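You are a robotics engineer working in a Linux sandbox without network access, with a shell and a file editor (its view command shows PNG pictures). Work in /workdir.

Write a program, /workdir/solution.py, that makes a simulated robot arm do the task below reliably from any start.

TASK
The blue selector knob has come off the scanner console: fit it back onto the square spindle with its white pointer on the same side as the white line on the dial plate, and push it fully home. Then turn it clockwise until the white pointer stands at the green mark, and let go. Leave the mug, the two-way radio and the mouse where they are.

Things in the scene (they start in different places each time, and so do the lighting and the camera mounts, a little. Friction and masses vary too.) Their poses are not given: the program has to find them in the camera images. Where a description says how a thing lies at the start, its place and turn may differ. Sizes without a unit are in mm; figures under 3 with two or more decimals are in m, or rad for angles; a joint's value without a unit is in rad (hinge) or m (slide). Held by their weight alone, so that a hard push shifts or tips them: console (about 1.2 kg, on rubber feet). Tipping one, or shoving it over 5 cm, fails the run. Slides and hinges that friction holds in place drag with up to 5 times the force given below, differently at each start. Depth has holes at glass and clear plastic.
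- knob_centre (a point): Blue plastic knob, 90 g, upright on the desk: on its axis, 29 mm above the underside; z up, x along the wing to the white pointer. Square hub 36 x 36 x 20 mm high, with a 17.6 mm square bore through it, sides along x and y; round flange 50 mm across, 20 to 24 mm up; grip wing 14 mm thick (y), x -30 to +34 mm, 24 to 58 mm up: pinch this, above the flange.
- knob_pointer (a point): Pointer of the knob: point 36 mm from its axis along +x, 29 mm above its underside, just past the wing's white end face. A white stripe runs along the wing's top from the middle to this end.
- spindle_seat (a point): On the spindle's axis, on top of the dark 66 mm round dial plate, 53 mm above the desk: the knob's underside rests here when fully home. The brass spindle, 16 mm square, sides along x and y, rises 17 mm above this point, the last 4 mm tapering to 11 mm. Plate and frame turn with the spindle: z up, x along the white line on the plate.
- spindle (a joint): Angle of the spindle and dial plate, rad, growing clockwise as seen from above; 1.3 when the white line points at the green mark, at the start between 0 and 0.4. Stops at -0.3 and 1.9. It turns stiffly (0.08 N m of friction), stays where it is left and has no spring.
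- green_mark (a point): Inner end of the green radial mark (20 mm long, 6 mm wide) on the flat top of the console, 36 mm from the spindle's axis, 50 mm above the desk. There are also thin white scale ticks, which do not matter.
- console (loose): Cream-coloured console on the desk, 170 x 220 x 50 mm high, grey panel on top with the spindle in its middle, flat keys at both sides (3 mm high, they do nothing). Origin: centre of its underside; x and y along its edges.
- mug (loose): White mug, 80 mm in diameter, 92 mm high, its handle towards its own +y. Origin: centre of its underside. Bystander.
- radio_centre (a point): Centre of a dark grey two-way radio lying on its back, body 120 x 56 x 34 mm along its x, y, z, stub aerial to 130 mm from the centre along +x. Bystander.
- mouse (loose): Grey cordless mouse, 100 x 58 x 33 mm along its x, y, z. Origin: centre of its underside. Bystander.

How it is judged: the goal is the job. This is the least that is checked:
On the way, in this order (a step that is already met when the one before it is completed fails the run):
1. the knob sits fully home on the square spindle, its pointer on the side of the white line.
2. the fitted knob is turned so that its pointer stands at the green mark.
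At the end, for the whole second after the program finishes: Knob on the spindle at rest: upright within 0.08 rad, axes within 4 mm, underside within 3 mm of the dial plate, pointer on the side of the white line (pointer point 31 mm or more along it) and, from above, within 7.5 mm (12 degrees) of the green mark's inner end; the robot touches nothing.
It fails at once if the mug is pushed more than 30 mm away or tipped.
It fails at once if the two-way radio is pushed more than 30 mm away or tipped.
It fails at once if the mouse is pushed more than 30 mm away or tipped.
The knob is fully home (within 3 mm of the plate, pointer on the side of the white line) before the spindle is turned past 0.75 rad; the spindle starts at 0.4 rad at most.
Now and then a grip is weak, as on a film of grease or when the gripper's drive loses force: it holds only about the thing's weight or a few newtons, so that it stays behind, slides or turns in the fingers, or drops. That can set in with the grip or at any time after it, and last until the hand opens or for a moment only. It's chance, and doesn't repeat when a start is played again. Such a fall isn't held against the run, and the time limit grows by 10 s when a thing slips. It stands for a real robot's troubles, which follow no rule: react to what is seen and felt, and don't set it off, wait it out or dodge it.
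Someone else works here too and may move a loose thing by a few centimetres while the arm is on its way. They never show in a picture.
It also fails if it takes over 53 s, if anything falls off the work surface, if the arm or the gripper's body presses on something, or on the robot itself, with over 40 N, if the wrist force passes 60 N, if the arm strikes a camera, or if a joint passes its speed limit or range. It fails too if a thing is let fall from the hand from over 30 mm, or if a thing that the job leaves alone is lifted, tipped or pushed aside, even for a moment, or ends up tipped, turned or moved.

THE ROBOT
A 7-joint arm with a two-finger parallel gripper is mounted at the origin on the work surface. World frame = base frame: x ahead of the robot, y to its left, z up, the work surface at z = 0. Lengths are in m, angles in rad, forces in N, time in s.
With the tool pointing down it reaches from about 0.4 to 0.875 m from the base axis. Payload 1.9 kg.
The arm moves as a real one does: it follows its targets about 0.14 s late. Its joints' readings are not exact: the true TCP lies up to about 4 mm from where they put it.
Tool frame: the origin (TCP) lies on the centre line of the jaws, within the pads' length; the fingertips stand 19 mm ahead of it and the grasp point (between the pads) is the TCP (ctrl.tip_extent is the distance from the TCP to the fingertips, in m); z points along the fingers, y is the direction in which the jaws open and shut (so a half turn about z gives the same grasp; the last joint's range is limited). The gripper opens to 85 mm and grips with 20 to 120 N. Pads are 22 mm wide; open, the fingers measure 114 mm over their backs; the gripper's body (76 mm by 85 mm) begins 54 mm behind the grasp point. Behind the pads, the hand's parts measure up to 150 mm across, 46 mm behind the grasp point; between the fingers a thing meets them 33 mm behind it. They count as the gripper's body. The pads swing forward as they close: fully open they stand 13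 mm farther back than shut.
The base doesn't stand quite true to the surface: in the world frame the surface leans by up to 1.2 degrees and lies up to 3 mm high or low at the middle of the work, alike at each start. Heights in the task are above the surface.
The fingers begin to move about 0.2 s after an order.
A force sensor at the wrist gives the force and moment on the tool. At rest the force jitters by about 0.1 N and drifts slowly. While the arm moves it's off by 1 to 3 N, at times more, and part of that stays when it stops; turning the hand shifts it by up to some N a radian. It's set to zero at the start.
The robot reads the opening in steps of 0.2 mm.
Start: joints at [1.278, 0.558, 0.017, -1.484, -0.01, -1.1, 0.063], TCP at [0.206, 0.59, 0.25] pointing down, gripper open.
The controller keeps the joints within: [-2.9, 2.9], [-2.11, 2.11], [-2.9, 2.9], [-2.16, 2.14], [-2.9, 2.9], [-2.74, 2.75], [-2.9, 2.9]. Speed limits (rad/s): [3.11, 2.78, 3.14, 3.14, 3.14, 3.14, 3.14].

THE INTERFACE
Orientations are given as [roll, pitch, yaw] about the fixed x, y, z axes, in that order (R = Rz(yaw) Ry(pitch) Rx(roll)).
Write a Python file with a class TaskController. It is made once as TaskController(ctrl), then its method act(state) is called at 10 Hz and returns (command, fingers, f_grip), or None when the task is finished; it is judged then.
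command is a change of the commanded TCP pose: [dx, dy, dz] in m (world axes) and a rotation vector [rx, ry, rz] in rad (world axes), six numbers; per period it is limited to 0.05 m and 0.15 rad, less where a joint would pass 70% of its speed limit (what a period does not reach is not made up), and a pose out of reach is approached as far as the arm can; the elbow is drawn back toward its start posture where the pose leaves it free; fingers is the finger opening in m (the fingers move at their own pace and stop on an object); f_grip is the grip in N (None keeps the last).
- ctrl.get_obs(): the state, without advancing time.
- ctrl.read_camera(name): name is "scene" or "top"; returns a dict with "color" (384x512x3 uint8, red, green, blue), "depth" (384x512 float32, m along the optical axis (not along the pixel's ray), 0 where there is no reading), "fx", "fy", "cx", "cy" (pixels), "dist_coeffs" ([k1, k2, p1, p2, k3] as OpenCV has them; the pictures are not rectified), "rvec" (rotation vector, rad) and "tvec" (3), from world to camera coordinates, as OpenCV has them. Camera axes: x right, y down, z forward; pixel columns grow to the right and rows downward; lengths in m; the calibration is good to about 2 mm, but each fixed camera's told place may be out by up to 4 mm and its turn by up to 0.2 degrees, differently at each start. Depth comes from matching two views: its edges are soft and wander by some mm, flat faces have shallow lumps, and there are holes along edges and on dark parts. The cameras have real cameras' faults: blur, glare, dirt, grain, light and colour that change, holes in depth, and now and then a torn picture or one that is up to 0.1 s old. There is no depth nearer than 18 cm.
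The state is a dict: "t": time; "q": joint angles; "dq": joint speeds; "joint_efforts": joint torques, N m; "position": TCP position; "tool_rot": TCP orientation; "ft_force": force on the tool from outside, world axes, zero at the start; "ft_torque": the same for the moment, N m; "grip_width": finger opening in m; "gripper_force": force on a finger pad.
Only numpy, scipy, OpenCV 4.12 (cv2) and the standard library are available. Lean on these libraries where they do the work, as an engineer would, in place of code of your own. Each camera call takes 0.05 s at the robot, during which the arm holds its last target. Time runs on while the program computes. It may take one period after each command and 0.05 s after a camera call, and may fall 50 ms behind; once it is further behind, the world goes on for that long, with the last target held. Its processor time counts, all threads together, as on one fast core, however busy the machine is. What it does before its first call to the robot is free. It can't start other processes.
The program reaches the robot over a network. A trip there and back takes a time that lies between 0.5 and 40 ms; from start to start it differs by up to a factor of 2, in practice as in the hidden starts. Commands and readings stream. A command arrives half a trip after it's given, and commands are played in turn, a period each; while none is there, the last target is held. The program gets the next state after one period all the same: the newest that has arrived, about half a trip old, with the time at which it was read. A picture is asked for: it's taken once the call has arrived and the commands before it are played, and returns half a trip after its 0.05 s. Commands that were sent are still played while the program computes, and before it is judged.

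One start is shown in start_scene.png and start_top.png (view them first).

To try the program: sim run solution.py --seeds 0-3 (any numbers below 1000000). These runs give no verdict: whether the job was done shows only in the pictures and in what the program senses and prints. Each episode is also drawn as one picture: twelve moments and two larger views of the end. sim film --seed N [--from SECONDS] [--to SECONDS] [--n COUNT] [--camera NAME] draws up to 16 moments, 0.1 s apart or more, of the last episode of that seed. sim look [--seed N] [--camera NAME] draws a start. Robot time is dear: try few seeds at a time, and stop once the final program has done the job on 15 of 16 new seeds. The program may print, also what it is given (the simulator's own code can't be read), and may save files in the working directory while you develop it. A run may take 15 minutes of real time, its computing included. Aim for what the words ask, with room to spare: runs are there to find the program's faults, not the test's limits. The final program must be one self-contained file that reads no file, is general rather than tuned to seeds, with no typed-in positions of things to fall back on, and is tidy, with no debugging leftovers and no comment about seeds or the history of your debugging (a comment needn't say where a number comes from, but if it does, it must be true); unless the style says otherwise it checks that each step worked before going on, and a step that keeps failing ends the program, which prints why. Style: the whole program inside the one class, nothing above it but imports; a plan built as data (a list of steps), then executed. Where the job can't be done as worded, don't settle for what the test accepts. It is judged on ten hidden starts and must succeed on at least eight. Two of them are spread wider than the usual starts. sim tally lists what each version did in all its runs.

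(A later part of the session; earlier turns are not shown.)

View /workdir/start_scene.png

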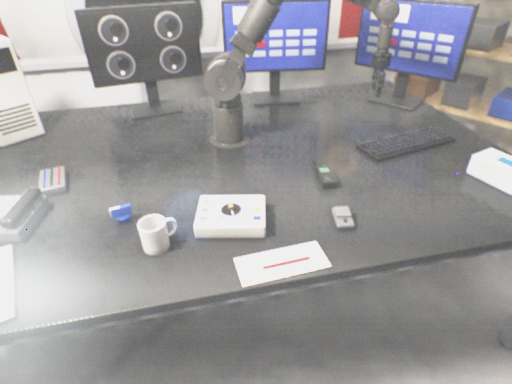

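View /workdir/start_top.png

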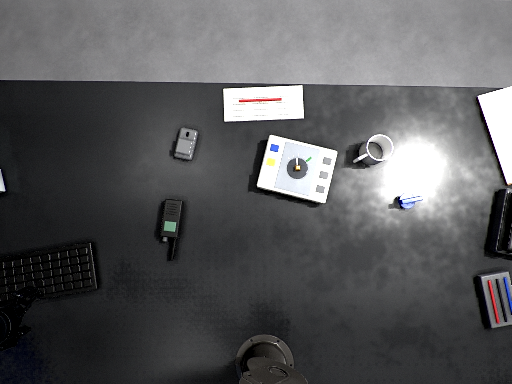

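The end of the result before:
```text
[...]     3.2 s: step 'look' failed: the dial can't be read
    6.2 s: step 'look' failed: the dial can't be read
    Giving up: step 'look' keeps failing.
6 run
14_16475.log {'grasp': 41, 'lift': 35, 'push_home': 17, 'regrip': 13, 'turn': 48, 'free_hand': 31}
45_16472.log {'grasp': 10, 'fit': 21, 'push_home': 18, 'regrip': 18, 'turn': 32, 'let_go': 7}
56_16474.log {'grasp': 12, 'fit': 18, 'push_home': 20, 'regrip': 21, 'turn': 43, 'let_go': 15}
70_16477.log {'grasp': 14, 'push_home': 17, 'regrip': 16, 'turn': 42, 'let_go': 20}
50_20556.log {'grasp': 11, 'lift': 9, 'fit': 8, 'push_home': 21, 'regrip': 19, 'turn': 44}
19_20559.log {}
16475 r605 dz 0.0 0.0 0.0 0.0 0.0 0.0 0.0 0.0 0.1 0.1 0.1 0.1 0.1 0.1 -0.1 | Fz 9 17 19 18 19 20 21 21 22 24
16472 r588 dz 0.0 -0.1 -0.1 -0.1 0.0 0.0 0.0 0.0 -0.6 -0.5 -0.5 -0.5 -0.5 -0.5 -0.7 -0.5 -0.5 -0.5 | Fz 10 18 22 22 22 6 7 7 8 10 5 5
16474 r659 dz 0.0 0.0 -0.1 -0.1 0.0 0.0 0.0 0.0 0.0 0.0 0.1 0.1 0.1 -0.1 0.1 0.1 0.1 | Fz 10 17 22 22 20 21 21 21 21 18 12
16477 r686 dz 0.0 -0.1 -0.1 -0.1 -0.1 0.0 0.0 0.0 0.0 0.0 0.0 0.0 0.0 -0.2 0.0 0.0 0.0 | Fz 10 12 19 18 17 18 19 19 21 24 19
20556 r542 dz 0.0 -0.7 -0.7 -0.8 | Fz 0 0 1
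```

```bash
cd /workdir; cat head.txt main.txt
```

```bash
cd /workdir; cat vision.txt; cat dbg.txt; cat tv3.py; cat pk.py tz.py; ls data | head -80
```

```text
from collections import Counter

import cv2
import numpy as np
from scipy import ndimage, optimize
from scipy.spatial.transform import Rotation


class TaskController:
    """Fits the selector knob onto its spindle and turns it to the green mark.

    The robot looks, builds a plan (a list of steps) for what is left to do, and executes it.
    Steps are generators that yield one command per period and raise RuntimeError when their
    check fails. After every plan, finished or broken off, it looks again, until it sees the job done.
    """

    # Sizes from the task, m.
    CONSOLE_HEIGHT = 0.050
    SEAT_HEIGHT = 0.053
    PLATE_RADIUS = 0.033
    SPINDLE_LENGTH = 0.017
    SPINDLE_TIP = 0.011
    BORE = 0.0176
    FLANGE_TOP = 0.024
    KNOB_HEIGHT = 0.058
    MUG_HEIGHT = 0.092

    SENSOR_TO_TCP = 0.151       # m, the point that the wrist moments refer to
    WRIST_RANGE = 2.8           # rad, the hand's heading on either side of the arm's bearing
    WIDE_OPENING = 0.056        # m, straddles the wing whatever the camera's error
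    SLACK_OPENING = 0.017       # m, centres the wing without holding it
    RELIEF = 0.0013             # m, by which the hand backs away from a touch
    SHOW_DISTANCE = 0.38        # m from below the top camera, and
    SHOW_BEARING = 1.36         # rad, the side on which the arm leaves the held knob in its sight
    CARRY_GRIP = 25.0           # N
    TURN_GRIP = 80.0            # N
    KNOB_MATCH = 0.5            # worst picture mismatch that still counts as the upright knob
    CLEAR_MARK = 0.7            # picture match of the line and the mark that needs no second look
    FAINT_MARK = 0.35           # and the least that is of any use
    SAG_PIXELS = 2.2            # in the scene picture, about 8 mm
    PLAY = 0.085                # rad, a little under what the bore lets the knob turn either way
    TWIST_COMPLIANCE = 0.3      # rad by which the knob lags the hand per N m of turning moment
    POINTER_TOLERANCE = {False: 0.11, True: 0.18}   # rad, before and after LAST_CORRECTION
    LAST_CORRECTION = 42.0      # s, the latest start of a regrasp that still ends in time
    MAX_FAILURES = 3            # of any one step
    MAX_PLANS = 7
    MAX_TOUCHES = 10

    def __init__(self, ctrl):
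        cv2.setNumThreads(1)
        self.ctrl = ctrl
        self.knob_points, self.knob_splits = self.knob_shape()
        self.cameras = {}
        self.desk_seen = {}         # the desk plane in each camera's depth
        self.desk = np.zeros(3)
        self.before = {}            # each camera's picture at the last look
        self.knob = None
        self.dial = None
        self.pushed_home = False
        self.holding = False
        self.picked_at = None       # TCP position and heading where the knob was picked up
        self.grip_height = None     # of the TCP above the knob's underside
        self.flange_height = self.FLANGE_TOP + ctrl.tip_extent     # the same, with the fingertips on the flange
        self.grip_shift = 0.0       # of the knob's axis from the TCP, along the wing
        self.camera_error = np.zeros(2)     # where the top camera sees a point, less where the arm finds it
        self.zero = np.zeros(6)     # the wrist sensor's reading when touching nothing
        self.spare_opening = 0.0
        self.opening, self.grip = self.WIDE_OPENING, self.CARRY_GRIP
        self.state = self.goal = self.goal_rot = self.yaw = None
        self.commands = self.run()

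    def act(self, state):
        self.state = state
        return next(self.commands, None)

    # ------------------------------------------------------------------ plan and execution

    def make_plan(self):
        """The steps that are left, given the last look, as (name, action, arguments)."""
        knob = self.knob
        approach = [("reach over the knob", self.reach, {"knob": knob}),
                    ("straddle the wing", self.straddle, {"knob": knob})]
        mount = [("grasp the knob", self.grasp, {"knob": knob}),
                 ("lift the knob", self.lift, {}),
                 ("show the knob to the camera", self.show, {}),
                 ("carry the knob to the spindle", self.carry, {}),
                 ("fit the knob on the spindle", self.fit, {})]
        finish = [("push the knob home", self.push_home, {}),
                  ("take a firm grip", self.regrip, {}),
                  ("turn the knob to the green mark", self.turn, {}),
                  ("let go", self.let_go, {})]
        if not knob["on_spindle"]:
            return approach + mount + finish
        tolerance = self.POINTER_TOLERANCE[self.state["t"] > self.LAST_CORRECTION]
        if not self.pushed_home or abs(self.wrap(knob["yaw"] - self.dial["green"])) > tolerance:
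            return approach + finish
        return []

    def run(self):
        self.survey_desk()
        self.take_over(self.ctrl.get_obs())
        failures = Counter()
        for _ in range(self.MAX_PLANS):
            name = "look"
            try:
                yield from self.look()
                plan = self.make_plan()
                if not plan:
                    print("Done: the knob is home and its pointer stands at the green mark.")
                    return
                for name, action, arguments in plan:
                    yield from action(**arguments)
            except RuntimeError as reason:
                failures[name] += 1
                print(f"{self.state['t']:.1f} s: step '{name}' failed: {reason}")
                yield from self.free_hand()
                if failures[name] >= self.MAX_FAILURES:
                    print(f"Giving up: step '{name}' keeps failing.")
                    return
        print("Giving up: the job is still not seen to be done.")

    # ------------------------------------------------------------------ steps

    def look(self):
        """Find the knob and the dial, with the arm out of the top camera's way."""
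        again = self.knob is not None
        if again:
            yield from self.stand_aside(self.state["position"][:2])
        for frames, needed in ((4, self.CLEAR_MARK), (10, self.FAINT_MARK)):
            top = self.take_pictures(frames)
            self.knob = self.find_knob(top)
            quality = self.read_console(top) if self.knob else 0.0
            if quality >= needed:
                self.knob.update(seen_again=again, scene_error=self.scene_error(self.knob))
                return
            if not quality:
                yield from self.stand_clear()
        raise RuntimeError("the dial can't be read" if self.knob else "no upright knob in sight")

    def reach(self, knob):
        """Hover over the knob's wing, and see that it is still where it was."""
        self.opening, knob["shortfall"] = self.choose_grasp(knob)
        self.grip = self.CARRY_GRIP
        hover = self.on_desk(knob["xy"] - self.camera_error, knob["height"] + self.KNOB_HEIGHT + self.ctrl.tip_extent + 0.015)
        yaw = self.reachable_yaw(knob["yaw"], knob["xy"])
        yield from self.travel(hover, yaw, self.MUG_HEIGHT + self.ctrl.tip_extent + 0.025)
        yield from self.settle()
        views = self.glance()
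        moved, in_sight = self.compare(views, knob["xy"], 0.045)
        if moved or self.compare(views, knob["xy"], 0.15)[0]:
            raise RuntimeError("the knob or a neighbour has been moved")
        if not (in_sight or knob["seen_again"]):
            raise RuntimeError("the knob can't be seen under the hand")

    def straddle(self, knob):
        """Come down on both sides of the wing, feeling the way if it is tight, and centre it between the pads."""
        on_flange = self.on_desk(self.goal, knob["height"] + self.FLANGE_TOP + self.ctrl.tip_extent)
        if self.opening < self.WIDE_OPENING:
            yield from self.descend(on_flange[2] + 0.038)
            if (yield from self.touch_down(on_flange[2] + 0.019, 0.007)):
                self.spare_opening += 0.012
                raise RuntimeError("a finger came down on something")
        yield from self.move(on_flange + [0, 0, max(knob["shortfall"], 0.008)], self.yaw, speed=0.05)
        yield from self.slacken(self.SLACK_OPENING)
        self.zero = self.wrench()
        self.grip_height, self.grip_shift = self.flange_height, 0.0

    def grasp(self, knob):
        """Feel for the flange with the fingertips, and pinch the wing just above it."""
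        underside = self.on_desk(self.goal, knob["height"])[2]
        floor = underside + self.FLANGE_TOP + self.ctrl.tip_extent - 0.012
        if not knob["shortfall"] and not (yield from self.touch_down(floor)):
            raise RuntimeError("the fingertips didn't meet the flange")
        yield from self.pinch()
        self.picked_at = self.goal.copy(), self.yaw
        self.grip_height = self.state["position"][2] - underside
        if not knob["shortfall"] and knob["height"] == 0:
            self.flange_height = self.grip_height

    def lift(self):
        self.pushed_home = False
        yield from self.move(self.on_desk(self.goal, self.carry_height()), self.yaw, speed=0.2, guarded=False)
        self.check_grip()

    def show(self):
        """Hold the knob where the top camera sees it under the hand, to learn how camera and arm disagree.

        Unknown are the change of the camera's error (x, y) and the knob's shift along the pads. The error
        made the shift at the pick-up, and the two add up in a picture; only a turn of the hand tells them
        apart, so a second heading is used unless the pick-up's is already far from the first.
        """
        place = self.cameras["top"]["origin"][:2] + self.SHOW_DISTANCE * self.heading(self.SHOW_BEARING)
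        equations = [([1, 0, 0, 0], 0.005), ([0, 1, 0, 0], 0.005), ([*self.heading(self.yaw), 1, 0], 0.002)]
        for slant in (0.46, -0.46) if self.yaw > self.SHOW_BEARING - 1.8 else (-0.46,):
            yield from self.move(self.on_desk(place, self.carry_height()), self.SHOW_BEARING + slant)
            yield from self.wait(4)
            top = self.view("top", 4)
            yield from self.wait(1)
            tcp = np.array(self.state["position"])
            seen = self.fit_knob_place(top, tcp[:2], tcp[2] - self.on_desk(tcp, self.grip_height)[2], self.yaw)
            if seen["cost"] > self.KNOB_MATCH:
                raise RuntimeError("the knob doesn't sit properly in the hand")
            dx, dy = seen["xy"] - tcp[:2] - self.camera_error
            equations += [([1, 0, np.cos(self.yaw), dx], 0.001), ([0, 1, np.sin(self.yaw), dy], 0.001)]
        self.before = {"top": top, "scene": self.view("scene", 2)}
        self.check_sag(self.before["scene"], seen["xy"])
        system = np.array([np.divide(row, spread) for row, spread in equations])
        solution = np.linalg.lstsq(system[:, :3], system[:, 3], rcond=None)[0]
        self.camera_error = self.camera_error + solution[:2]
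        self.grip_shift = solution[2]
        self.refresh_console(top)

    def carry(self):
        """Bring the knob over the spindle, pointer along the white line; follow a moved console."""
        for _ in range(self.MAX_FAILURES):
            yaw = self.reachable_yaw(self.dial["line"], self.dial["xy"])
            seated = self.seated(yaw)
            yield from self.move(self.on_desk(seated, self.carry_height()), yaw)
            yield from self.wait(2)
            views = self.glance()
            self.check_sag(views["scene"], self.dial["xy"])
            if not self.compare(views, self.dial["xy"], 0.16)[0]:
                return
            print(f"{self.state['t']:.1f} s: the console has been moved")
            yield from self.stand_aside(self.dial["xy"])
            self.refresh_console(self.take_pictures(4))
        raise RuntimeError("the console doesn't stay put")

    def fit(self):
        """Feel for the spindle: each miss, and where it presses on the hub, narrows down its place."""
        yaw, seated = self.yaw, self.seated(self.yaw)
        axes = self.level(yaw)[:2, :2]
        steps = np.arange(-0.02, 0.0201, 0.0005)
        places = np.stack(np.meshgrid(steps, steps, indexing="ij"), axis=-1)
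        belief = (1 + (places ** 2).sum(axis=-1) / (3 * 0.003 ** 2)) ** -2.5
        tip = seated[2] + self.SPINDLE_LENGTH
        start, highest = tip + 0.006, -np.inf
        for _ in range(self.MAX_TOUCHES):
            yield from self.descend(start)
            stall = yield from self.press(tip - 0.009)
            if stall is None or stall[0][2] < tip - 0.006:
                return
            position, wrench = stall
            belief *= self.stall_likelihood(places - (position - seated)[:2] @ axes, wrench, axes)
            chance = ndimage.gaussian_filter(ndimage.uniform_filter(belief, 11), 2)
            aim = seated[:2] + axes @ places[np.unravel_index(chance.argmax(), chance.shape)]
            highest = max(highest, position[2])
            start = max(highest, tip - 0.002) + 0.003
            yield from self.move([*position[:2], start + 0.006], yaw, guarded=False)
            yield from self.move([*aim, start + 0.006], yaw, guarded=False)
            yield from self.wait(2)
        raise RuntimeError("the bore doesn't find the spindle")

    def push_home(self):
        """Press until the knob goes no further, which must be at the height of the plate."""
        seated = self.seated(self.yaw)
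        stall = yield from self.press(seated[2] - 0.007)
        if self.holding and stall is not None and stall[0][2] > seated[2] + 0.004:
            # Jammed, or slid down in the fingers: slacken them and let their tips push on the flange.
            yield from self.slacken(self.SLACK_OPENING)
            self.grip_height = self.flange_height
            seated = self.seated(self.yaw)
            stall = yield from self.press(seated[2] - 0.007)
        if stall is None:
            raise RuntimeError("nothing stops the hand at the height of the plate")
        miss = stall[0] - seated
        if miss[2] > 0.0065:
            raise RuntimeError(f"the knob stops {miss[2] * 1000:.0f} mm above the plate")
        self.pushed_home = True
        self.camera_error = self.camera_error - miss[:2]

    def regrip(self):
        """Shed the load of the push, and pinch hard with the fingertips clear of the flange.

        The hand arrives from above: after a move upwards the arm creeps up in the turn, and lifts the knob.
        """
        x, y, home = self.state["position"]
        for _ in range(self.MAX_FAILURES):
            yield from self.slacken(0.023, 3)
            yield from self.move([x, y, home + 0.009], self.yaw, guarded=False)
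            yield from self.wait(2)
            yield from self.descend(home + 0.003)
            self.grip = self.TURN_GRIP
            yield from self.pinch()
            if self.state["gripper_force"] > 0.5 * self.TURN_GRIP:
                return
        raise RuntimeError("the grip stays weak")

    def turn(self):
        """Turn until the spindle itself is at the mark, then back until the knob is, unloaded within its play."""
< truncated lines 291-351 >
...   def reachable_yaw(self, yaw, xy):
        """The nearest heading within the wrist's range; the closing pads turn the knob by the rest."""
        bearing = np.arctan2(xy[1], xy[0])
        return bearing + np.clip(self.wrap(yaw - bearing), -self.WRIST_RANGE, self.WRIST_RANGE)

    def choose_grasp(self, knob):
        """Finger opening, and how far above the flange to stay, so that the hand clears the neighbours."""
        top = self.before["top"]
        height = self.heights(top)
        standing = height > knob["height"] + 0.015
        height = height[standing]
        along, across = np.abs((top["points"][standing][:, :2] - knob["xy"]) @ self.level(knob["yaw"])[:2, :2]).T
        beside = (along < 0.03) & (across > 0.034) & (across < 0.1) & (height < self.MUG_HEIGHT + 0.02)
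        height = np.where(height > self.CONSOLE_HEIGHT + 0.015, self.MUG_HEIGHT, height)[beside] - knob["height"]

        def clearance(choice):
            opening, shortfall = choice
            above_tips = height - self.FLANGE_TOP - shortfall
            outline = opening / 2 + np.interp(above_tips, [-0.005, 0, 0.032, 0.045, 0.07], [-0.1, 0.015, 0.015, 0.033, 0.042])
            return min(np.min(across[beside] - outline, initial=1.0), 0.012)

        choices = [(self.WIDE_OPENING, 0), (0.046, 0), (0.038, 0), (0.038, 0.009), (0.034, 0.016)]
        opening, shortfall = max(choices, key=clearance)
        return opening + self.spare_opening, shortfall

    def stall_likelihood(self, spindle, wrench, axes):
        """How well each place of the spindle, in the knob's axes, explains the wrench felt at a stall."""
        capture = (self.BORE - self.SPINDLE_TIP) / 2
        push, side = max(wrench[2], 1.0), np.linalg.norm(wrench[:2])
        if side > 0.42 * push:
            # On the taper, which shoves the knob towards the spindle's axis.
            axis = capture * wrench[:2] @ axes / side
            return 0.01 + np.exp(-0.5 * ((spindle - axis) ** 2).sum(axis=-1) / 0.0015 ** 2)

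        # On the flat tip: the moments tell where under the hub it presses.
        lever = self.SENSOR_TO_TCP + self.grip_height
        contact = np.array([-lever * wrench[0] - wrench[4], wrench[3] - lever * wrench[1]]) / push
        contact = contact @ axes - [self.grip_shift, 0]
        missed = np.clip(0.5 + (np.abs(spindle).max(axis=-1) - capture) / 0.002, 0.03, 1)
        edge = np.linspace(-0.5, 0.5, 4) * self.SPINDLE_TIP
        tip = spindle[:, :, None] + np.stack(np.meshgrid(edge, edge), axis=-1).reshape(-1, 2)
        under_hub = np.abs(tip).max(axis=-1) > self.BORE / 2 - 0.001
        near = np.exp(-0.5 * (((tip - contact) / [0.0055, 0.004]) ** 2).sum(axis=-1))
        return missed * (0.04 + (near * under_hub).sum(axis=-1) / np.maximum(under_hub.sum(axis=-1), 1))

    # ------------------------------------------------------------------ motion

    def command(self, position, yaw):
        """The command that takes the hand to a position, square to the desk and heading towards yaw."""
        position = np.array(position, float)
        rot = Rotation.from_matrix(self.level(yaw) @ np.diag([1.0, -1.0, -1.0]))
        change = np.r_[position - self.goal, (rot * self.goal_rot.inv()).as_rotvec()]
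        self.goal, self.goal_rot, self.yaw = position, rot, yaw
        return change, self.opening, self.grip

    def wait(self, periods):
        for _ in range(periods):
            yield self.command(self.goal, self.yaw)

    def settle(self):
        """Wait for the hand to arrive; if a joint limit has cut the move short, make up for it."""
        for _ in range(8):
            yield from self.wait(1)
            if np.linalg.norm(self.state["position"] - self.goal) < 0.002:
                return
        position, yaw = self.goal, self.yaw
        if np.linalg.norm(self.state["position"] - position) > 0.005:
            self.take_over(self.state)
            yield from self.move(position, yaw, speed=0.1)
            yield from self.wait(4)

    def take_over(self, state):
        """Count further commands from the hand's present pose."""
        self.goal = np.array(state["position"])
        self.goal_rot = Rotation.from_euler("xyz", state["tool_rot"])
        bearing = np.arctan2(self.goal[1], self.goal[0])
        self.yaw = bearing + self.wrap(state["tool_rot"][2] - bearing)

    def move(self, position, yaw, speed=0.5, guarded=True):
        """A smooth move along an arc about the base; a guarded one stops at a knock or a lost knob."""
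        def polar(point, heading):
            return np.array([np.hypot(point[0], point[1]), np.arctan2(point[1], point[0]), point[2], heading])

        start = polar(self.goal, self.yaw)
        change = polar(position, yaw) - start
        length = np.linalg.norm(change[:3] * [1, max(start[0], start[0] + change[0]), 1])
        cruise = int(np.ceil(10 * max(length / speed, abs(change[3]) / 1.35, abs(change[3] - change[1]) / 1.7,
                                      np.sqrt(length), 0.1)))
        pace = np.convolve(np.ones(cruise), np.ones(min(cruise, 5)))
        free = self.wrench()[:3]
        for share in np.cumsum(pace) / pace.sum():
            radius, bearing, z, heading = start + change * share
            yield self.command([radius * np.cos(bearing), radius * np.sin(bearing), z], heading)
            if guarded:
                yield from self.guard(free, 12)

    def descend(self, height):
        """Sink to a height, slowing to a creep without stopping (the joints would stick); zero the sensor."""
        readings, step = [self.wrench()], 0.0
        while self.goal[2] > height:
            step = min(step + 0.0012, 0.005, 0.0005 + 0.25 * (self.goal[2] - height))
            yield self.command(self.goal - [0, 0, step], self.yaw)
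            yield from self.guard(readings[0][:3], 7)
            readings.append(self.wrench())
        self.zero = np.median(readings[-5:], axis=0)

    def guard(self, free, limit):
        """Stop if the force has left its free reading, or the knob has left the hand."""
        if np.linalg.norm(self.wrench()[:3] - free) > limit:
            yield self.command(self.state["position"] + [0, 0, 0.004], self.yaw)
            raise RuntimeError("the hand ran into something")
        self.check_grip()

    def travel(self, position, yaw, height, guarded=True):
        """Cross the desk with the TCP no lower than a given height, then come down."""
        above = self.on_desk(position, height)
        if self.goal[2] < above[2] - 0.005:
            yield from self.move([*self.goal[:2], above[2]], self.yaw, speed=0.25, guarded=False)
        yield from self.move([*position[:2], max(above[2], position[2])], yaw, guarded=guarded)
        if position[2] < above[2]:
            yield from self.move(position, yaw, speed=0.15, guarded=guarded)

    def stand_aside(self, xy, distance=0.19):
        """Swing the arm outwards from the top camera's line of sight to a place."""
        side = -1 if xy[1] < self.cameras["top"]["origin"][1] - 0.12 else 1
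        radius = np.clip(np.hypot(*xy), 0.48, 0.7)
        bearing = np.clip(np.arctan2(xy[1], xy[0]) + side * distance / radius, -1.1, 1.25)
        place = radius * self.heading(bearing)
        yaw = bearing + np.clip(self.yaw - bearing, -self.WRIST_RANGE, self.WRIST_RANGE)
        yield from self.travel(self.on_desk(place, 0.16), yaw, 0.15)
        yield from self.wait(2)

    def stand_clear(self):
        """Swing further out if the arm is over the middle of the desk."""
        if abs(np.arctan2(self.goal[1], self.goal[0])) < 1.05:
            yield from self.stand_aside(self.goal[:2], 0.4)

    def wrench(self):
        return np.r_[self.state["ft_force"], self.state["ft_torque"]]

    def ease_off(self):
        """Back away from a touch: left resting against something, the servo builds up force."""
        return self.command(self.state["position"] + [0, 0, self.RELIEF], self.yaw)

    def touch_down(self, floor, speed=0.005):
        """Creep down to a light touch and ease off; False if there is none above `floor`."""
        self.zero = self.wrench()
        while self.goal[2] > floor:
            yield self.command(self.goal - [0, 0, 0.1 * speed], self.yaw)
            if self.wrench()[2] - self.zero[2] > 2.5:
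                yield self.ease_off()
                return True
        return False

    def twist(self, heading, compliance):
        """Turn the hand about the knob's axis to a heading, and on by as much as the load makes the knob lag."""
        moments, rate, arrived = [0.0] * 5, 0.0, 0
        for _ in range(60):
            wrench = self.wrench() - self.zero
            self.check_grip()
            if np.linalg.norm(wrench[:3]) > 45 or abs(wrench[5]) > 1.0:
                raise RuntimeError("the knob binds")
            arm = self.grip_shift * self.heading(self.yaw)
            moments = moments[1:] + [wrench[5] - arm[0] * wrench[1] + arm[1] * wrench[0]]
            rest = heading - compliance * np.median(moments) - self.yaw
            if arrived or abs(rest) < 0.006:
                arrived, rest = arrived + 1, 0.0
                if arrived > 2:
                    return
            rate = min(rate + 0.015, 0.06, 0.5 * abs(rest) + 0.006, abs(rest))
            yaw = self.yaw + np.sign(rest) * rate
            swing = arm - self.grip_shift * self.heading(yaw)
            rise = np.clip(wrench[2] - 20, 0, 15) * 0.00003
            yield self.command(self.goal + [*(swing + self.give_way(wrench[:3])), rise], yaw)
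        raise RuntimeError("the pointer doesn't get to the mark")

    def give_way(self, force):
        """One period's sideways step with the force; none under load or while the joints stick."""
        step = np.sign(force[:2]) * np.clip(np.abs(force[:2]) - 3, 0, 5) * 0.00007
        lead = (self.goal - self.state["position"])[:2] * np.sign(step)
        return step * (lead < 0.001) * (force[2] < 10)

    def press(self, floor, push=17.0):
        """Bear down compliantly. Returns the position and wrench at a stall, or None on getting to `floor`."""
        pressed = []
        for _ in range(80):
            wrench = self.wrench() - self.zero
            position = np.array(self.state["position"])
            if position[2] < floor:
                return None
            self.check_grip()
            pressed = pressed + [position[2]] if wrench[2] > 0.7 * push else []
            if wrench[2] > 1.3 * push or len(pressed) >= 3 and pressed[-3] - position[2] < 0.0003:
                break
            twist = np.sign(wrench[5]) * np.clip(abs(wrench[5]) - 0.12, 0, 0.1) * 0.1
            sink = min(push - wrench[2], push) * 0.00003
            yield self.command(self.goal + [*self.give_way(wrench[:3]), -sink], self.yaw + twist)
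        yield self.ease_off()
        return position, wrench

    # ------------------------------------------------------------------ reading the scene

    def survey_desk(self):
        """Fit the desk in both cameras' depth, and take the mean of the two as the true one."""
        self.desk_seen = {name: self.fit_desk(self.view(name, 2)) for name in ("top", "scene")}
        self.desk = np.mean(list(self.desk_seen.values()), axis=0)
        middle = self.on_desk(self.cameras["top"]["origin"])[2]
        self.desk[2] += np.clip(middle, -0.003, 0.003) - middle

    def take_pictures(self, frames):
        """Look with both cameras, keep the pictures for later comparison, and return the top one."""
        self.before = {"top": self.view("top", frames), "scene": self.view("scene", 2)}
        return self.before["top"]

    def glance(self):
        return {name: self.view(name, 2) for name in self.before}

    def compare(self, views, xy, radius):
        """Whether bare desk now shows where something stood near xy, and whether enough of it is in sight."""
        moved, seen = False, 0.0
        for name, before in self.before.items():
            stood = np.abs(self.heights(before) - 0.046) < 0.016
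            stood &= np.linalg.norm(before["points"][..., :2] - xy.astype(np.float32), axis=-1) < radius
            height = self.heights(views[name])
            bare = ndimage.binary_opening(stood & (height < 0.012), np.ones((2, 2)))
            moved |= bare.sum() > 10 + 0.01 * stood.sum()
            seen += np.sum(stood & (np.abs(height - 0.046) < 0.025)) / (stood.sum() + 10)
        return moved, seen > 0.4

    def read_console(self, top):
        """Update the dial's place and the headings of its line and mark; returns how well they are known."""
        outline = self.find_console(top)
        if outline is None:
            return 0.0
        near, edges = outline
        knob, old = self.knob, self.dial
        offset = np.linalg.norm(knob["xy"] - near)
        if old and not self.holding and knob["height"] > 0 and offset < 0.055:
            # The knob covers the plate and may hide the mark, which is followed by the console's outline.
            knob["on_spindle"] = offset < 0.01 and knob["height"] == self.SEAT_HEIGHT
            if knob["on_spindle"]:
                old["xy"] = knob["xy"]
            turned = self.wrap(4 * (edges - old["edges"])) / 4
            if abs(turned) > 0.1:
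                old.update(edges=edges, green=old["green"] + turned, line=old["line"] + turned)
            return 1.0
        new = self.read_dial(top, near, edges)
        quality = new["quality"] if new else 0.0
        if old and np.linalg.norm(old["xy"] - near) < 0.008 and quality < min(old["quality"], self.CLEAR_MARK):
            return old["quality"]
        self.dial = new or old
        return quality

    def read_dial(self, top, near, edges):
        centre = self.find_dial(top, near)
        if centre is None:
            return None
        line, line_match = self.find_white_line(top, centre)
        green, green_match = self.find_green_mark(top, centre)
        if not 0.5 < self.wrap(line - green) < 1.7:
            return None
        return {"xy": centre, "line": line, "green": green, "edges": edges, "quality": min(line_match, green_match)}

    def refresh_console(self, top):
        if self.read_console(top) < self.FAINT_MARK and self.read_console(self.take_pictures(10)) < self.FAINT_MARK:
            raise RuntimeError("the dial can't be read")

    def scene_error(self, knob):
        """By how many pixels the scene camera disagrees with the top one about the standing knob."""
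        return self.picture_shift(self.before["scene"], knob["xy"], knob["height"], knob["yaw"])

    def picture_shift(self, view, xy, height, yaw):
        """Pixels from where the knob should show to where it does, or None if it isn't plain to see."""
        seen = self.fit_knob_place(view, xy, height, yaw)
        if seen["cost"] > 0.35:
            return None
        expected, found = self.project(view, [self.on_desk(place, height + 0.03) for place in (xy, seen["xy"])])
        return found - expected
```

```text
    # ------------------------------------------------------------------ cameras

    def view(self, name, frames=3):
        """Merge a few frames into one picture; the median drops torn ones."""
        shots = [self.ctrl.read_camera(name) for _ in range(frames)]
        if name not in self.cameras:
            self.cameras[name] = self.camera_model(shots[0])
        view = dict(self.cameras[name], name=name)
        colour = np.sort([s["color"] for s in shots], axis=0)
        view["colour"] = colour[{1: np.s_[:], 2: np.s_[:], 3: np.s_[1:2]}.get(frames, np.s_[1:3])].mean(axis=0, dtype=np.float32)
        depth = np.array([s["depth"] for s in shots])
        count = (depth > 0).sum(axis=0)
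        view["depth"] = np.where(count > 0, depth.sum(axis=0) / np.maximum(count, 1), np.nan)
        view["points"] = view["origin"] + view["rays"] * view["depth"][..., None].astype(np.float32)
        return view

    @staticmethod
    def camera_model(shot):
        """Calibration, plus each pixel's ray in world axes, scaled to unit depth."""
        matrix = np.array([[shot["fx"], 0, shot["cx"]], [0, shot["fy"], shot["cy"]], [0, 0, 1]])
        rows, cols = np.indices(shot["depth"].shape, dtype=np.float32)
        flat = cv2.undistortPoints(np.dstack([cols, rows]).reshape(-1, 1, 2), matrix, shot["dist_coeffs"])
        rot = cv2.Rodrigues(np.asarray(shot["rvec"], float))[0]
        rays = np.dstack([flat.reshape(*rows.shape, 2), np.ones_like(rows)]) @ rot.astype(np.float32)
        return {"matrix": matrix, "dist": shot["dist_coeffs"], "rvec": shot["rvec"], "tvec": shot["tvec"],
                "rays": rays, "origin": (-rot.T @ shot["tvec"]).astype(np.float32), "axis": rot[2]}

    @staticmethod
    def project(view, points):
        points = np.asarray(points, float).reshape(-1, 3)
        return cv2.projectPoints(points, view["rvec"], view["tvec"], view["matrix"], view["dist"])[0][:, 0]

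    def in_reach(self, points):
        radius = np.hypot(points[..., 0], points[..., 1])
        return (radius > 0.25) & (radius < 0.95) & (points[..., 0] > 0.15) & (np.abs(points[..., 1]) < 0.6)

    def fit_desk(self, view):
        """Plane z = a x + b y + c through the bare desk."""
        points = view["points"][::3, ::3]
        points = points[self.in_reach(points) & (np.abs(points[..., 2]) < 0.03)]
        basis = np.c_[points[:, :2], np.ones(len(points))]
        keep = np.ones(len(points), bool)
        for band in (0.012, 0.007, 0.005, 0.005):
            plane = np.linalg.lstsq(basis[keep], points[keep, 2], rcond=None)[0]
            keep = np.abs(basis @ plane - points[:, 2]) < band
        return plane.astype(float)

    def on_desk(self, xy, height=0.0):
        """The world point at a height above the desk."""
        return np.array([xy[0], xy[1], self.desk @ [xy[0], xy[1], 1.0] + height])

    def heights(self, view):
        """Each pixel's height above the desk as this camera's depth sees it."""
        a, b, c = self.desk_seen[view["name"]]
        points = view["points"]
        return points[..., 2] - (a * points[..., 0] + b * points[..., 1] + c)

    def patch(self, view, xy, height, radius):
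        """Colours of the pixels that see a level disc, and their places on it."""
        centre = self.on_desk(xy, height)
        col, row = self.project(view, centre)[0]
        half = int(1.2 * radius * view["matrix"][0, 0] / ((centre - view["origin"]) @ view["axis"])) + 2
        window = np.s_[max(int(row) - half, 0):int(row) + half + 1, max(int(col) - half, 0):int(col) + half + 1]
        rays = view["rays"][window].reshape(-1, 3)
        normal = np.array([-self.desk[0], -self.desk[1], 1.0])
        along = ((centre - view["origin"]) @ normal) / (rays @ normal)
        places = (view["origin"] + rays * along[:, None])[:, :2]
        inside = np.linalg.norm(places - xy, axis=1) < radius
        return view["colour"][window].reshape(-1, 3)[inside], places[inside]

    # ------------------------------------------------------------------ the console

    def find_console(self, view):
        """Centre and edge direction of the console-sized slab in the depth picture, or None."""
        height = self.heights(view)
        slab = (np.abs(height - 0.052) < 0.022) & self.in_reach(view["points"])
        slab = cv2.morphologyEx(slab.astype(np.uint8), cv2.MORPH_CLOSE, np.ones((3, 3), np.uint8))
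        slab = cv2.morphologyEx(slab, cv2.MORPH_OPEN, cv2.getStructuringElement(cv2.MORPH_ELLIPSE, (15, 15)))
        count, labels, stats, _ = cv2.connectedComponentsWithStats(slab)
        for label in 1 + np.argsort(-stats[1:, cv2.CC_STAT_AREA])[:3]:
            places = view["points"][(labels == label) & np.isfinite(height)][:, :2]
            centre, size, angle = cv2.minAreaRect(places.astype(np.float32) * 1000)
            if np.abs(np.sort(size) - [170, 220]).max() < 30:
                return np.array(centre) / 1000, np.radians(angle)
        return None

    def find_dial(self, view, near):
        """Centre of the dark plate, fitted to its rim, or None if the rim isn't in plain sight."""
        colour, places = self.patch(view, near, self.SEAT_HEIGHT, 0.06)
        grey = colour.mean(axis=1)

        def contrast(centre):
            radius = np.linalg.norm(places - centre, axis=1)
            return (grey[(radius > 0.035) & (radius < 0.043)].mean()
                    - grey[(radius > 0.023) & (radius < 0.031)].mean())

        steps = np.arange(-0.016, 0.017, 0.004)
        centre = max((near + [dx, dy] for dx in steps for dy in steps), key=contrast)
        for _ in range(2):
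            offset = places - centre
            ring = np.abs(np.linalg.norm(offset, axis=1) - self.PLATE_RADIUS) < 0.008
            offset, seen = offset[ring], grey[ring]
            dark, light = np.percentile(seen, [20, 80])
            if light - dark < 4:
                return None

            def misfit(p):
                outside = 0.5 + 0.5 * np.tanh((np.linalg.norm(offset * 1000 - p[:2], axis=1) - p[2]) / 1.8)
                shade = p[3] + offset @ p[5:7] / self.PLATE_RADIUS
                return shade + (p[4] - shade) * outside - (seen - dark) / (light - dark)

            fit = optimize.least_squares(misfit, [0, 0, 33, 0, 1, 0, 0], loss="soft_l1", f_scale=0.2, max_nfev=12)
            centre = centre + fit.x[:2] / 1000
        good = abs(fit.x[2] - 32) < 3 and np.mean(np.abs(fit.fun) > 0.45) < 0.25
        return centre if good else None

    @staticmethod
    def radial_bar(offset, value, half_width):
        """Direction of the radial bar that best explains the values, and how well it does (0..1)."""
        angles = np.radians(np.arange(0, 360, 0.5))
        along = np.outer(np.cos(angles), offset[:, 0]) + np.outer(np.sin(angles), offset[:, 1])
        across = np.outer(-np.sin(angles), offset[:, 0]) + np.outer(np.cos(angles), offset[:, 1])
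        bar = np.clip(0.5 + (half_width - np.abs(across)) / 0.0025, 0, 1) * (along > 0)
        bar -= bar.mean(axis=1, keepdims=True)
        value = value - value.mean()
        match = bar @ value / (np.linalg.norm(bar, axis=1) * np.linalg.norm(value) + 1e-9)
        return angles[match.argmax()], match.max()

    def find_white_line(self, view, centre):
        colour, places = self.patch(view, centre, self.SEAT_HEIGHT, 0.0305)
        ring = np.linalg.norm(places - centre, axis=1) > 0.015
        return self.radial_bar(places[ring] - centre, colour[ring, 1:].mean(axis=1), 0.002)

    def find_green_mark(self, view, centre):
        colour, places = self.patch(view, centre, self.CONSOLE_HEIGHT, 0.056)
        ring = np.linalg.norm(places - centre, axis=1) > 0.038
        green = colour[ring] @ [-0.7, 1.0, -0.3]
        return self.radial_bar(places[ring] - centre, green, 0.003)

    # ------------------------------------------------------------------ the knob

    @staticmethod
    def blueness(view):
        """How blue each pixel is against the picture's own colour cast, in shade and in glare alike."""
        red, blue = view["colour"][..., 0], view["colour"][..., 2]
        cast = min(np.median((red[::4, ::4] + 10) / (blue[::4, ::4] + 10)), 1.0)
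        return np.maximum(cast * (blue + 10) - (red + 10), 0) / (np.minimum(blue, 255 - red) + 50)

    @staticmethod
    def knob_shape():
        """Corner points of the knob's convex blue parts, then of its white stripe and end face."""
        def box(xs, ys, zs):
            return [(x, y, z) for x in xs for y in ys for z in zs]

        turn = np.linspace(0, 2 * np.pi, 16, endpoint=False)
        flange = [(25 * np.cos(a), 25 * np.sin(a), z) for a in turn for z in (20, 24)]
        parts = [box((-18, 18), (-18, 18), (0, 20)), flange, box((-30, 34), (-7, 7), (24, 58)),
                 box((0, 34), (-3, 3), (58,)), box((34,), (-5, 5), (26, 58))]
        return np.vstack(parts) / 1000, np.cumsum([len(part) for part in parts])[:-1]

    def draw_knob(self, view, base, rot, corner, size):
        """How much of each pixel of a window the knob covers in blue, and in white."""
        scale = 4
        pixels = (self.project(view, base + self.knob_points @ rot.T) - corner + 0.5) * scale - 0.5
        parts = np.split(np.round(pixels * 16).astype(np.int32), self.knob_splits)
        if rot[:, 0] @ (view["origin"] - base) < 0.034:
            parts.pop()
        canvas = np.zeros((size * scale, size * scale, 2), np.uint8)
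        for index, part in enumerate(parts):
            cv2.fillConvexPoly(canvas, cv2.convexHull(part), (255, 0) if index < 3 else (0, 255), shift=4)
        cover = cv2.resize(canvas, (size, size), interpolation=cv2.INTER_AREA).astype(np.float32) / 255
        return cv2.GaussianBlur(cover, (3, 3), 0.6)

    def knob_matcher(self, view, base):
        """A function that rates knob poses near a place against the picture (0 is a perfect match)."""
        size = 44
        middle = base + [0, 0, 0.029]
        corner = np.round(self.project(view, middle)[0]).astype(int) - size // 2
        corner = np.clip(corner, 0, np.array(view["depth"].shape[::-1]) - size)
        window = np.s_[corner[1]:corner[1] + size, corner[0]:corner[0] + size]
        colour = view["colour"][window]
        blue = self.blueness(view)[window]
        floor, peak = np.percentile(blue, [40, 98])
        blue = np.clip(((blue - floor) / max(peak - floor, 0.1) - 0.15) / 0.45, 0, 1)
        blue *= np.hypot(*(np.indices(blue.shape) - size // 2)) < 18
        blue *= ndimage.binary_dilation(cv2.medianBlur(blue.astype(np.float32), 3) > 0.4, iterations=2)
        red = colour[..., 0]
        dull = np.median(red[blue > 0.9]) if (blue > 0.9).any() else 0.0
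        white = np.clip((red - dull) / max(0.8 * (red.max() - dull), 1.0), 0, 1)
        hidden = ~(view["depth"][window] > (middle - view["origin"]) @ view["axis"] - 0.05) & (blue < 0.5)
        visible = ~ndimage.binary_dilation(ndimage.binary_opening(hidden, np.ones((3, 3))), iterations=2)

        def cost(base, rot):
            cover = self.draw_knob(view, base, rot, corner, size)
            wrong = (cover[..., 0] - blue) ** 2 + cover[..., 1] * (1 - white)
            stray = np.maximum(blue - cover.sum(axis=2), 0) ** 2
            return (np.where(visible, wrong, stray).sum() + 10) / (cover.sum(axis=2)[visible].sum() + 10)

        return cost

    def fit_knob(self, view, xy, height, yaw=None):
        """Place and heading of the upright knob near xy, with its underside at a given height."""
        cost = self.knob_matcher(view, self.on_desk(xy, height))

        def rate(p):
            return cost(self.on_desk(xy + p[:2] / 1000, height), self.level(p[2] / 30))

        def refine(start, calls):
            simplex = start + np.vstack([np.zeros(3), 4 * np.eye(3)])
            return optimize.minimize(rate, start, method="Nelder-Mead",
                                     options={"initial_simplex": simplex, "maxfev": calls, "xatol": 0.2})

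        if yaw is None:
            yaw = min(np.arange(24) * np.pi / 12, key=lambda a: rate(np.array([0, 0, 30 * a])))
            fits = [refine(np.array([0, 0, 30 * a]), 40) for a in (yaw, yaw + np.pi)]
            best = refine(min(fits, key=lambda fit: fit.fun).x, 50)
        else:
            best = refine(np.array([0, 0, 30 * yaw]), 70)
        return {"xy": xy + best.x[:2] / 1000, "yaw": self.wrap(best.x[2] / 30), "height": height, "cost": best.fun}

    def fit_knob_place(self, view, xy, height, yaw):
        """Place of the knob near xy when its heading is known; the hand may hide part of it."""
        cost = self.knob_matcher(view, self.on_desk(xy, height))
        rot = self.level(yaw)

        def rate(shift):
            return cost(self.on_desk(xy + np.asarray(shift) / 1000, height), rot)

        start = np.array(min(((x, y) for x in range(-18, 19, 6) for y in range(-18, 19, 6)), key=rate), float)
        best = optimize.minimize(rate, start, method="Nelder-Mead", options={
            "initial_simplex": start + [[0, 0], [3, 0], [0, 3]], "maxfev": 40, "xatol": 0.2})
        return {"xy": xy + best.x / 1000, "cost": best.fun}

    def blue_things(self, view):
        """Rough place and height of the blue things that stand above the desk, biggest first."""
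        height = self.heights(view)
        blue = cv2.blur(self.blueness(view), (3, 3))
        mask = (blue > 0.12) & (height > 0.008) & (height < 0.14) & self.in_reach(view["points"])
        _, labels, stats, _ = cv2.connectedComponentsWithStats(mask.astype(np.uint8))
        things = []
        for label in 1 + np.flatnonzero(stats[1:, cv2.CC_STAT_AREA] > 80):
            blob = labels == label
            blob &= blue > 0.5 * np.sort(blue[blob])[-20]
            place = view["points"][blob][:, :2].mean(axis=0).astype(float)
            things.append((blue[blob].sum(), place, np.percentile(height[blob], 85)))
        return [thing[1:] for thing in sorted(things, key=lambda thing: -thing[0])[:3]]

    def find_knob(self, view):
        """The upright knob, on the desk or on the console, or None."""
        for xy, top in self.blue_things(view):
            underside = min((0.0, self.SEAT_HEIGHT, self.SEAT_HEIGHT + self.SPINDLE_LENGTH),
                            key=lambda height: abs(height + 0.05 - top))
            knob = self.fit_knob(view, xy, underside)
            knob.update(top=top, on_spindle=False)
            if knob["cost"] < self.KNOB_MATCH:
                return knob
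        return None

    def level(self, yaw):
        """Axes that stand square on the desk, with x towards yaw."""
        lean = Rotation.from_rotvec([self.desk[1], -self.desk[0], 0])
        return (lean * Rotation.from_rotvec([0, 0, yaw])).as_matrix()

    @staticmethod
    def heading(yaw):
        return np.array([np.cos(yaw), np.sin(yaw)])

    @staticmethod
    def wrap(angle):
        return (angle + np.pi) % (2 * np.pi) - np.pi


Base=TaskController
import pickle,time,os
class TaskController(Base):
    def __init__(s,c):
        super().__init__(c);s.fn='data/run_%d_%d'%(time.time()*1000,os.getpid());s.tag='';s.lf=open(s.fn+'.log','w');print(s.fn);s.n=0;s.px=[]
        for n in 'look reach straddle grasp regrip lift show carry fit push_home turn let_go free_hand'.split():
            def w(f=getattr(s,n),n=n):
                def g(**k):
                    s.tag=n;t=s.state['t']
                    if n=='push_home': s.s0=s.seated(s.yaw)
                    yield from f(**k)
                    x=''
                    if n=='look': x=('ERR %.1f '%np.degrees(s.wrap(s.knob['yaw']-s.dial['green'])) if s.knob['on_spindle'] else '')+'knob %s yaw %.1f cost %.2f top %.0f | dial %s line %.1f green %.1f'%((s.knob['xy']*1e3).round(1),np.degrees(s.knob['yaw']),s.knob['cost'],s.knob['top']*1e3,(s.dial['xy']*1e3).round(1),np.degrees(s.dial['line']),np.degrees(s.dial['green']))
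                    if n=='reach': x='open %.3f short %.3f relyaw %.2f'%(s.opening,s.knob['shortfall'],s.wrap(s.knob['yaw']-np.arctan2(*s.knob['xy'][::-1])))
                    if n=='grasp': x='gh %.1f'%(s.grip_height*1e3)
                    if n=='push_home': x='off %s dyaw %.1f'%(((s.state['position']-s.s0)@s.level(s.yaw)*1e3).round(1),np.degrees(s.wrap(s.yaw-s.dial['line'])))
                    if n=='show': x='e %s g %.1f'%((s.camera_error*1e3).round(1),s.grip_shift*1e3)
                    if n=='carry': x='px %s'%s.px
                    if n=='turn': x='Mz %.2f hand-green %.1f'%(s.wrench()[5]-s.zero[5],np.degrees(s.wrap(s.yaw-s.dial['green'])))
                    if x: print('%.1f %s %s'%(s.state['t'],n,x))
                return g
            setattr(s,n,w())
    def stall_likelihood(s,sp,w,a):
        print('   miss %.1f at'%s.state['t'],((s.state['position']-s.seated(s.yaw))@s.level(s.yaw)*1e3).round(1),'F',(w[:2]@a).round(1),w[2].round(1));return super().stall_likelihood(sp,w,a)
    def fit_knob_place(s,v,xy,h,y):
        r=super().fit_knob_place(v,xy,h,y);v['name']=='top' and print('   inhand',((r['xy']-xy)*1e3).round(1),'cost %.2f h %.4f'%(r['cost'],h));return r
    def picture_shift(s,*a):
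        r=super().picture_shift(*a);s.px.append(None if r is None else float(r[1].round(1)));return r
    def view(s,name,frames=3):
        v=super().view(name,frames);s.n+=1
        np.savez(s.fn+'_%02d_%s_%s.npz'%(s.n,s.tag,name),colour=v['colour'].astype(np.uint8),depth=v['depth'].astype(np.float32),**{k:v[k] for k in('matrix','dist','rvec','tvec')},desk=s.desk,pos=s.state['position'],yaw=s.yaw)
        return v
    def act(s,st):
        if s.goal is not None: s.lf.write('%.2f %s e%s p%s y%.3f/%.3f F%s M%s w%.1f g%.0f\n'%(st['t'],s.tag,((st['position']-s.goal)*1e3).round(1),(st['position']*1e3).round(1),s.yaw,st['tool_rot'][2],st['ft_force'].round(1),st['ft_torque'].round(3),st['grip_width']*1e3,st['gripper_force']));s.lf.flush()
        return super().act(st)
import glob,numpy as np,cv2,sys
exec(open('solution.py').read())
import types
def mk(): return TaskController(types.SimpleNamespace(tip_extent=.019))
def load(T,f):
    d=dict(np.load(f));T.desk=d['desk'];m=d['matrix']
    v=T.camera_model(dict(fx=m[0,0],fy=m[1,1],cx=m[0,2],cy=m[1,2],depth=d['depth'],dist_coeffs=d['dist'],rvec=d['rvec'],tvec=d['tvec']))
    v.update(name='top',colour=d['colour'].astype(np.float32),depth=d['depth'],points=v['origin']+v['rays']*d['depth'][...,None]);T.desk_seen={'top':T.fit_desk(v)}
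    if not T.desk.any(): T.desk=T.desk_seen['top']
    return v,d
if __name__=='__main__':
  tiles=[]
  for f in sorted(glob.glob('data/run_*look_top.npz')):
    T=mk();v,d=load(T,f);T.KNOB_MATCH=9;k=T.find_knob(v)
    if k['height']==0: continue
    print(f[-25:],(k['xy']*1e3).round(1),np.degrees(k['yaw']).round(1),k['height'],round(k['cost'],2),round(k['top'],3))
    base=T.on_desk(k['xy'],k['height']);u=np.round(T.project(v,base+[0,0,.03])[0]).astype(int)-20
    im=v['colour'][u[1]:u[1]+40,u[0]:u[0]+40];b=np.clip(T.blueness(v)[u[1]:u[1]+40,u[0]:u[0]+40]*255,0,255)
    im=cv2.resize(np.hstack([im[...,::-1],np.dstack([b]*3)]).astype(np.uint8),None,fx=7,fy=7,interpolation=cv2.INTER_NEAREST)
    for P in np.split(base+T.knob_points@T.level(k['yaw']).T,T.knob_splits):
        cv2.polylines(im,[cv2.convexHull(((T.project(v,P)-u+.5)*7).astype(np.int32))],True,(0,0,255),1)
    tiles.append(im)
  tiles=tiles[:12];tiles+=[tiles[0]*0]*(-len(tiles)%3)
  cv2.imwrite('pics/z.png',np.vstack([np.hstack(tiles[i:i+3]) for i in range(0,len(tiles),3)]))
import sys,glob,numpy as np
for f in sorted(glob.glob('data/run_*.log')):
    L=open(f).read().splitlines();F=np.array([np.array(l.split('F[')[1].split(']')[0].split(),float) for l in L]);n=np.linalg.norm(F,axis=1)
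    tags=np.array([l.split()[1] for l in L]);print(f[-12:],{str(t):int(n[tags==t].max()) for t in dict.fromkeys(tags) if n[tags==t].max()>6})
import glob,numpy as np
for f in sorted(glob.glob('data/run_*.log')):
    L=open(f).read().splitlines();g=lambda l,k:np.array(l.split(k+'[')[1].split(']')[0].split(),float)
    i=[k for k,l in enumerate(L) if ' turn ' in l]
    if not i: continue
    j=i[0];z0=g(L[j],'p')[2];e=j
    while e<len(L) and ' turn ' in L[e]: e+=1
    print(f[-9:-4],'r%.0f'%np.hypot(*g(L[j],'p')[:2]),'dz',' '.join('%.1f'%(g(l,'p')[2]-z0) for l in L[j:e:2]),'| Fz',' '.join('%.0f'%g(l,'F')[2] for l in L[j:e:3]))
cap_1799221168326.pkl
cap_1799221168626.pkl
cap_1799221169052.pkl
cap_1799221169579.pkl
cap_1799221174631.pkl
cap_1799221175316.pkl
cap_1799221366501.pkl
cap_1799221366777.pkl
cap_1799221366886.pkl
cap_1799221367573.pkl
cap_1799221371659.pkl
cap_1799221371917.pkl
cap_1799221371923.pkl
cap_1799221373114.pkl
exp_1799221587310.pkl
run_1799223027414_16475.log
run_1799223027414_16475_01__top.npz
run_1799223027414_16475_02__scene.npz
run_1799223027414_16475_03_look_top.npz
run_1799223027414_16475_04_look_scene.npz
run_1799223027414_16475_05_reach_top.npz
run_1799223027414_16475_06_reach_scene.npz
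run_1799223027414_16475_07_show_top.npz
run_1799223027414_16475_08_show_top.npz
run_1799223027414_16475_09_show_scene.npz
run_1799223027414_16475_10_carry_top.npz
run_1799223027414_16475_11_carry_scene.npz
run_1799223027414_16475_12_look_top.npz
run_1799223027414_16475_13_look_scene.npz
run_1799223027545_16472.log
run_1799223027545_16472_01__top.npz
run_1799223027545_16472_02__scene.npz
run_1799223027545_16472_03_look_top.npz
run_1799223027545_16472_04_look_scene.npz
run_1799223027545_16472_05_reach_top.npz
run_1799223027545_16472_06_reach_scene.npz
run_1799223027545_16472_07_show_top.npz
run_1799223027545_16472_08_show_top.npz
run_1799223027545_16472_09_show_scene.npz
run_1799223027545_16472_10_carry_top.npz
run_1799223027545_16472_11_carry_scene.npz
run_1799223027545_16472_12_look_top.npz
run_1799223027545_16472_13_look_scene.npz
run_1799223027556_16474.log
run_1799223027556_16474_01__top.npz
run_1799223027556_16474_02__scene.npz
run_1799223027556_16474_03_look_top.npz
run_1799223027556_16474_04_look_scene.npz
run_1799223027556_16474_05_reach_top.npz
run_1799223027556_16474_06_reach_scene.npz
run_1799223027556_16474_07_show_top.npz
run_1799223027556_16474_08_show_top.npz
run_1799223027556_16474_09_show_scene.npz
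run_1799223027556_16474_10_carry_top.npz
run_1799223027556_16474_11_carry_scene.npz
run_1799223027556_16474_12_look_top.npz
run_1799223027556_16474_13_look_scene.npz
run_1799223027570_16477.log
run_1799223027570_16477_01__top.npz
run_1799223027570_16477_02__scene.npz
run_1799223027570_16477_03_look_top.npz
run_1799223027570_16477_04_look_scene.npz
run_1799223027570_16477_05_reach_top.npz
run_1799223027570_16477_06_reach_scene.npz
run_1799223027570_16477_07_show_top.npz
run_1799223027570_16477_08_show_scene.npz
run_1799223027570_16477_09_carry_top.npz
run_1799223027570_16477_10_carry_scene.npz
run_1799223027570_16477_11_look_top.npz
run_1799223027570_16477_12_look_scene.npz
run_1799223060250_20556.log
run_1799223060250_20556_01__top.npz
run_1799223060250_20556_02__scene.npz
run_1799223060250_20556_03_look_top.npz
run_1799223060250_20556_04_look_scene.npz
run_1799223060250_20556_05_reach_top.npz
run_1799223060250_20556_06_reach_scene.npz
run_1799223060250_20556_07_show_top.npz
run_1799223060250_20556_08_show_top.npz
run_1799223060250_20556_09_show_scene.npz
```

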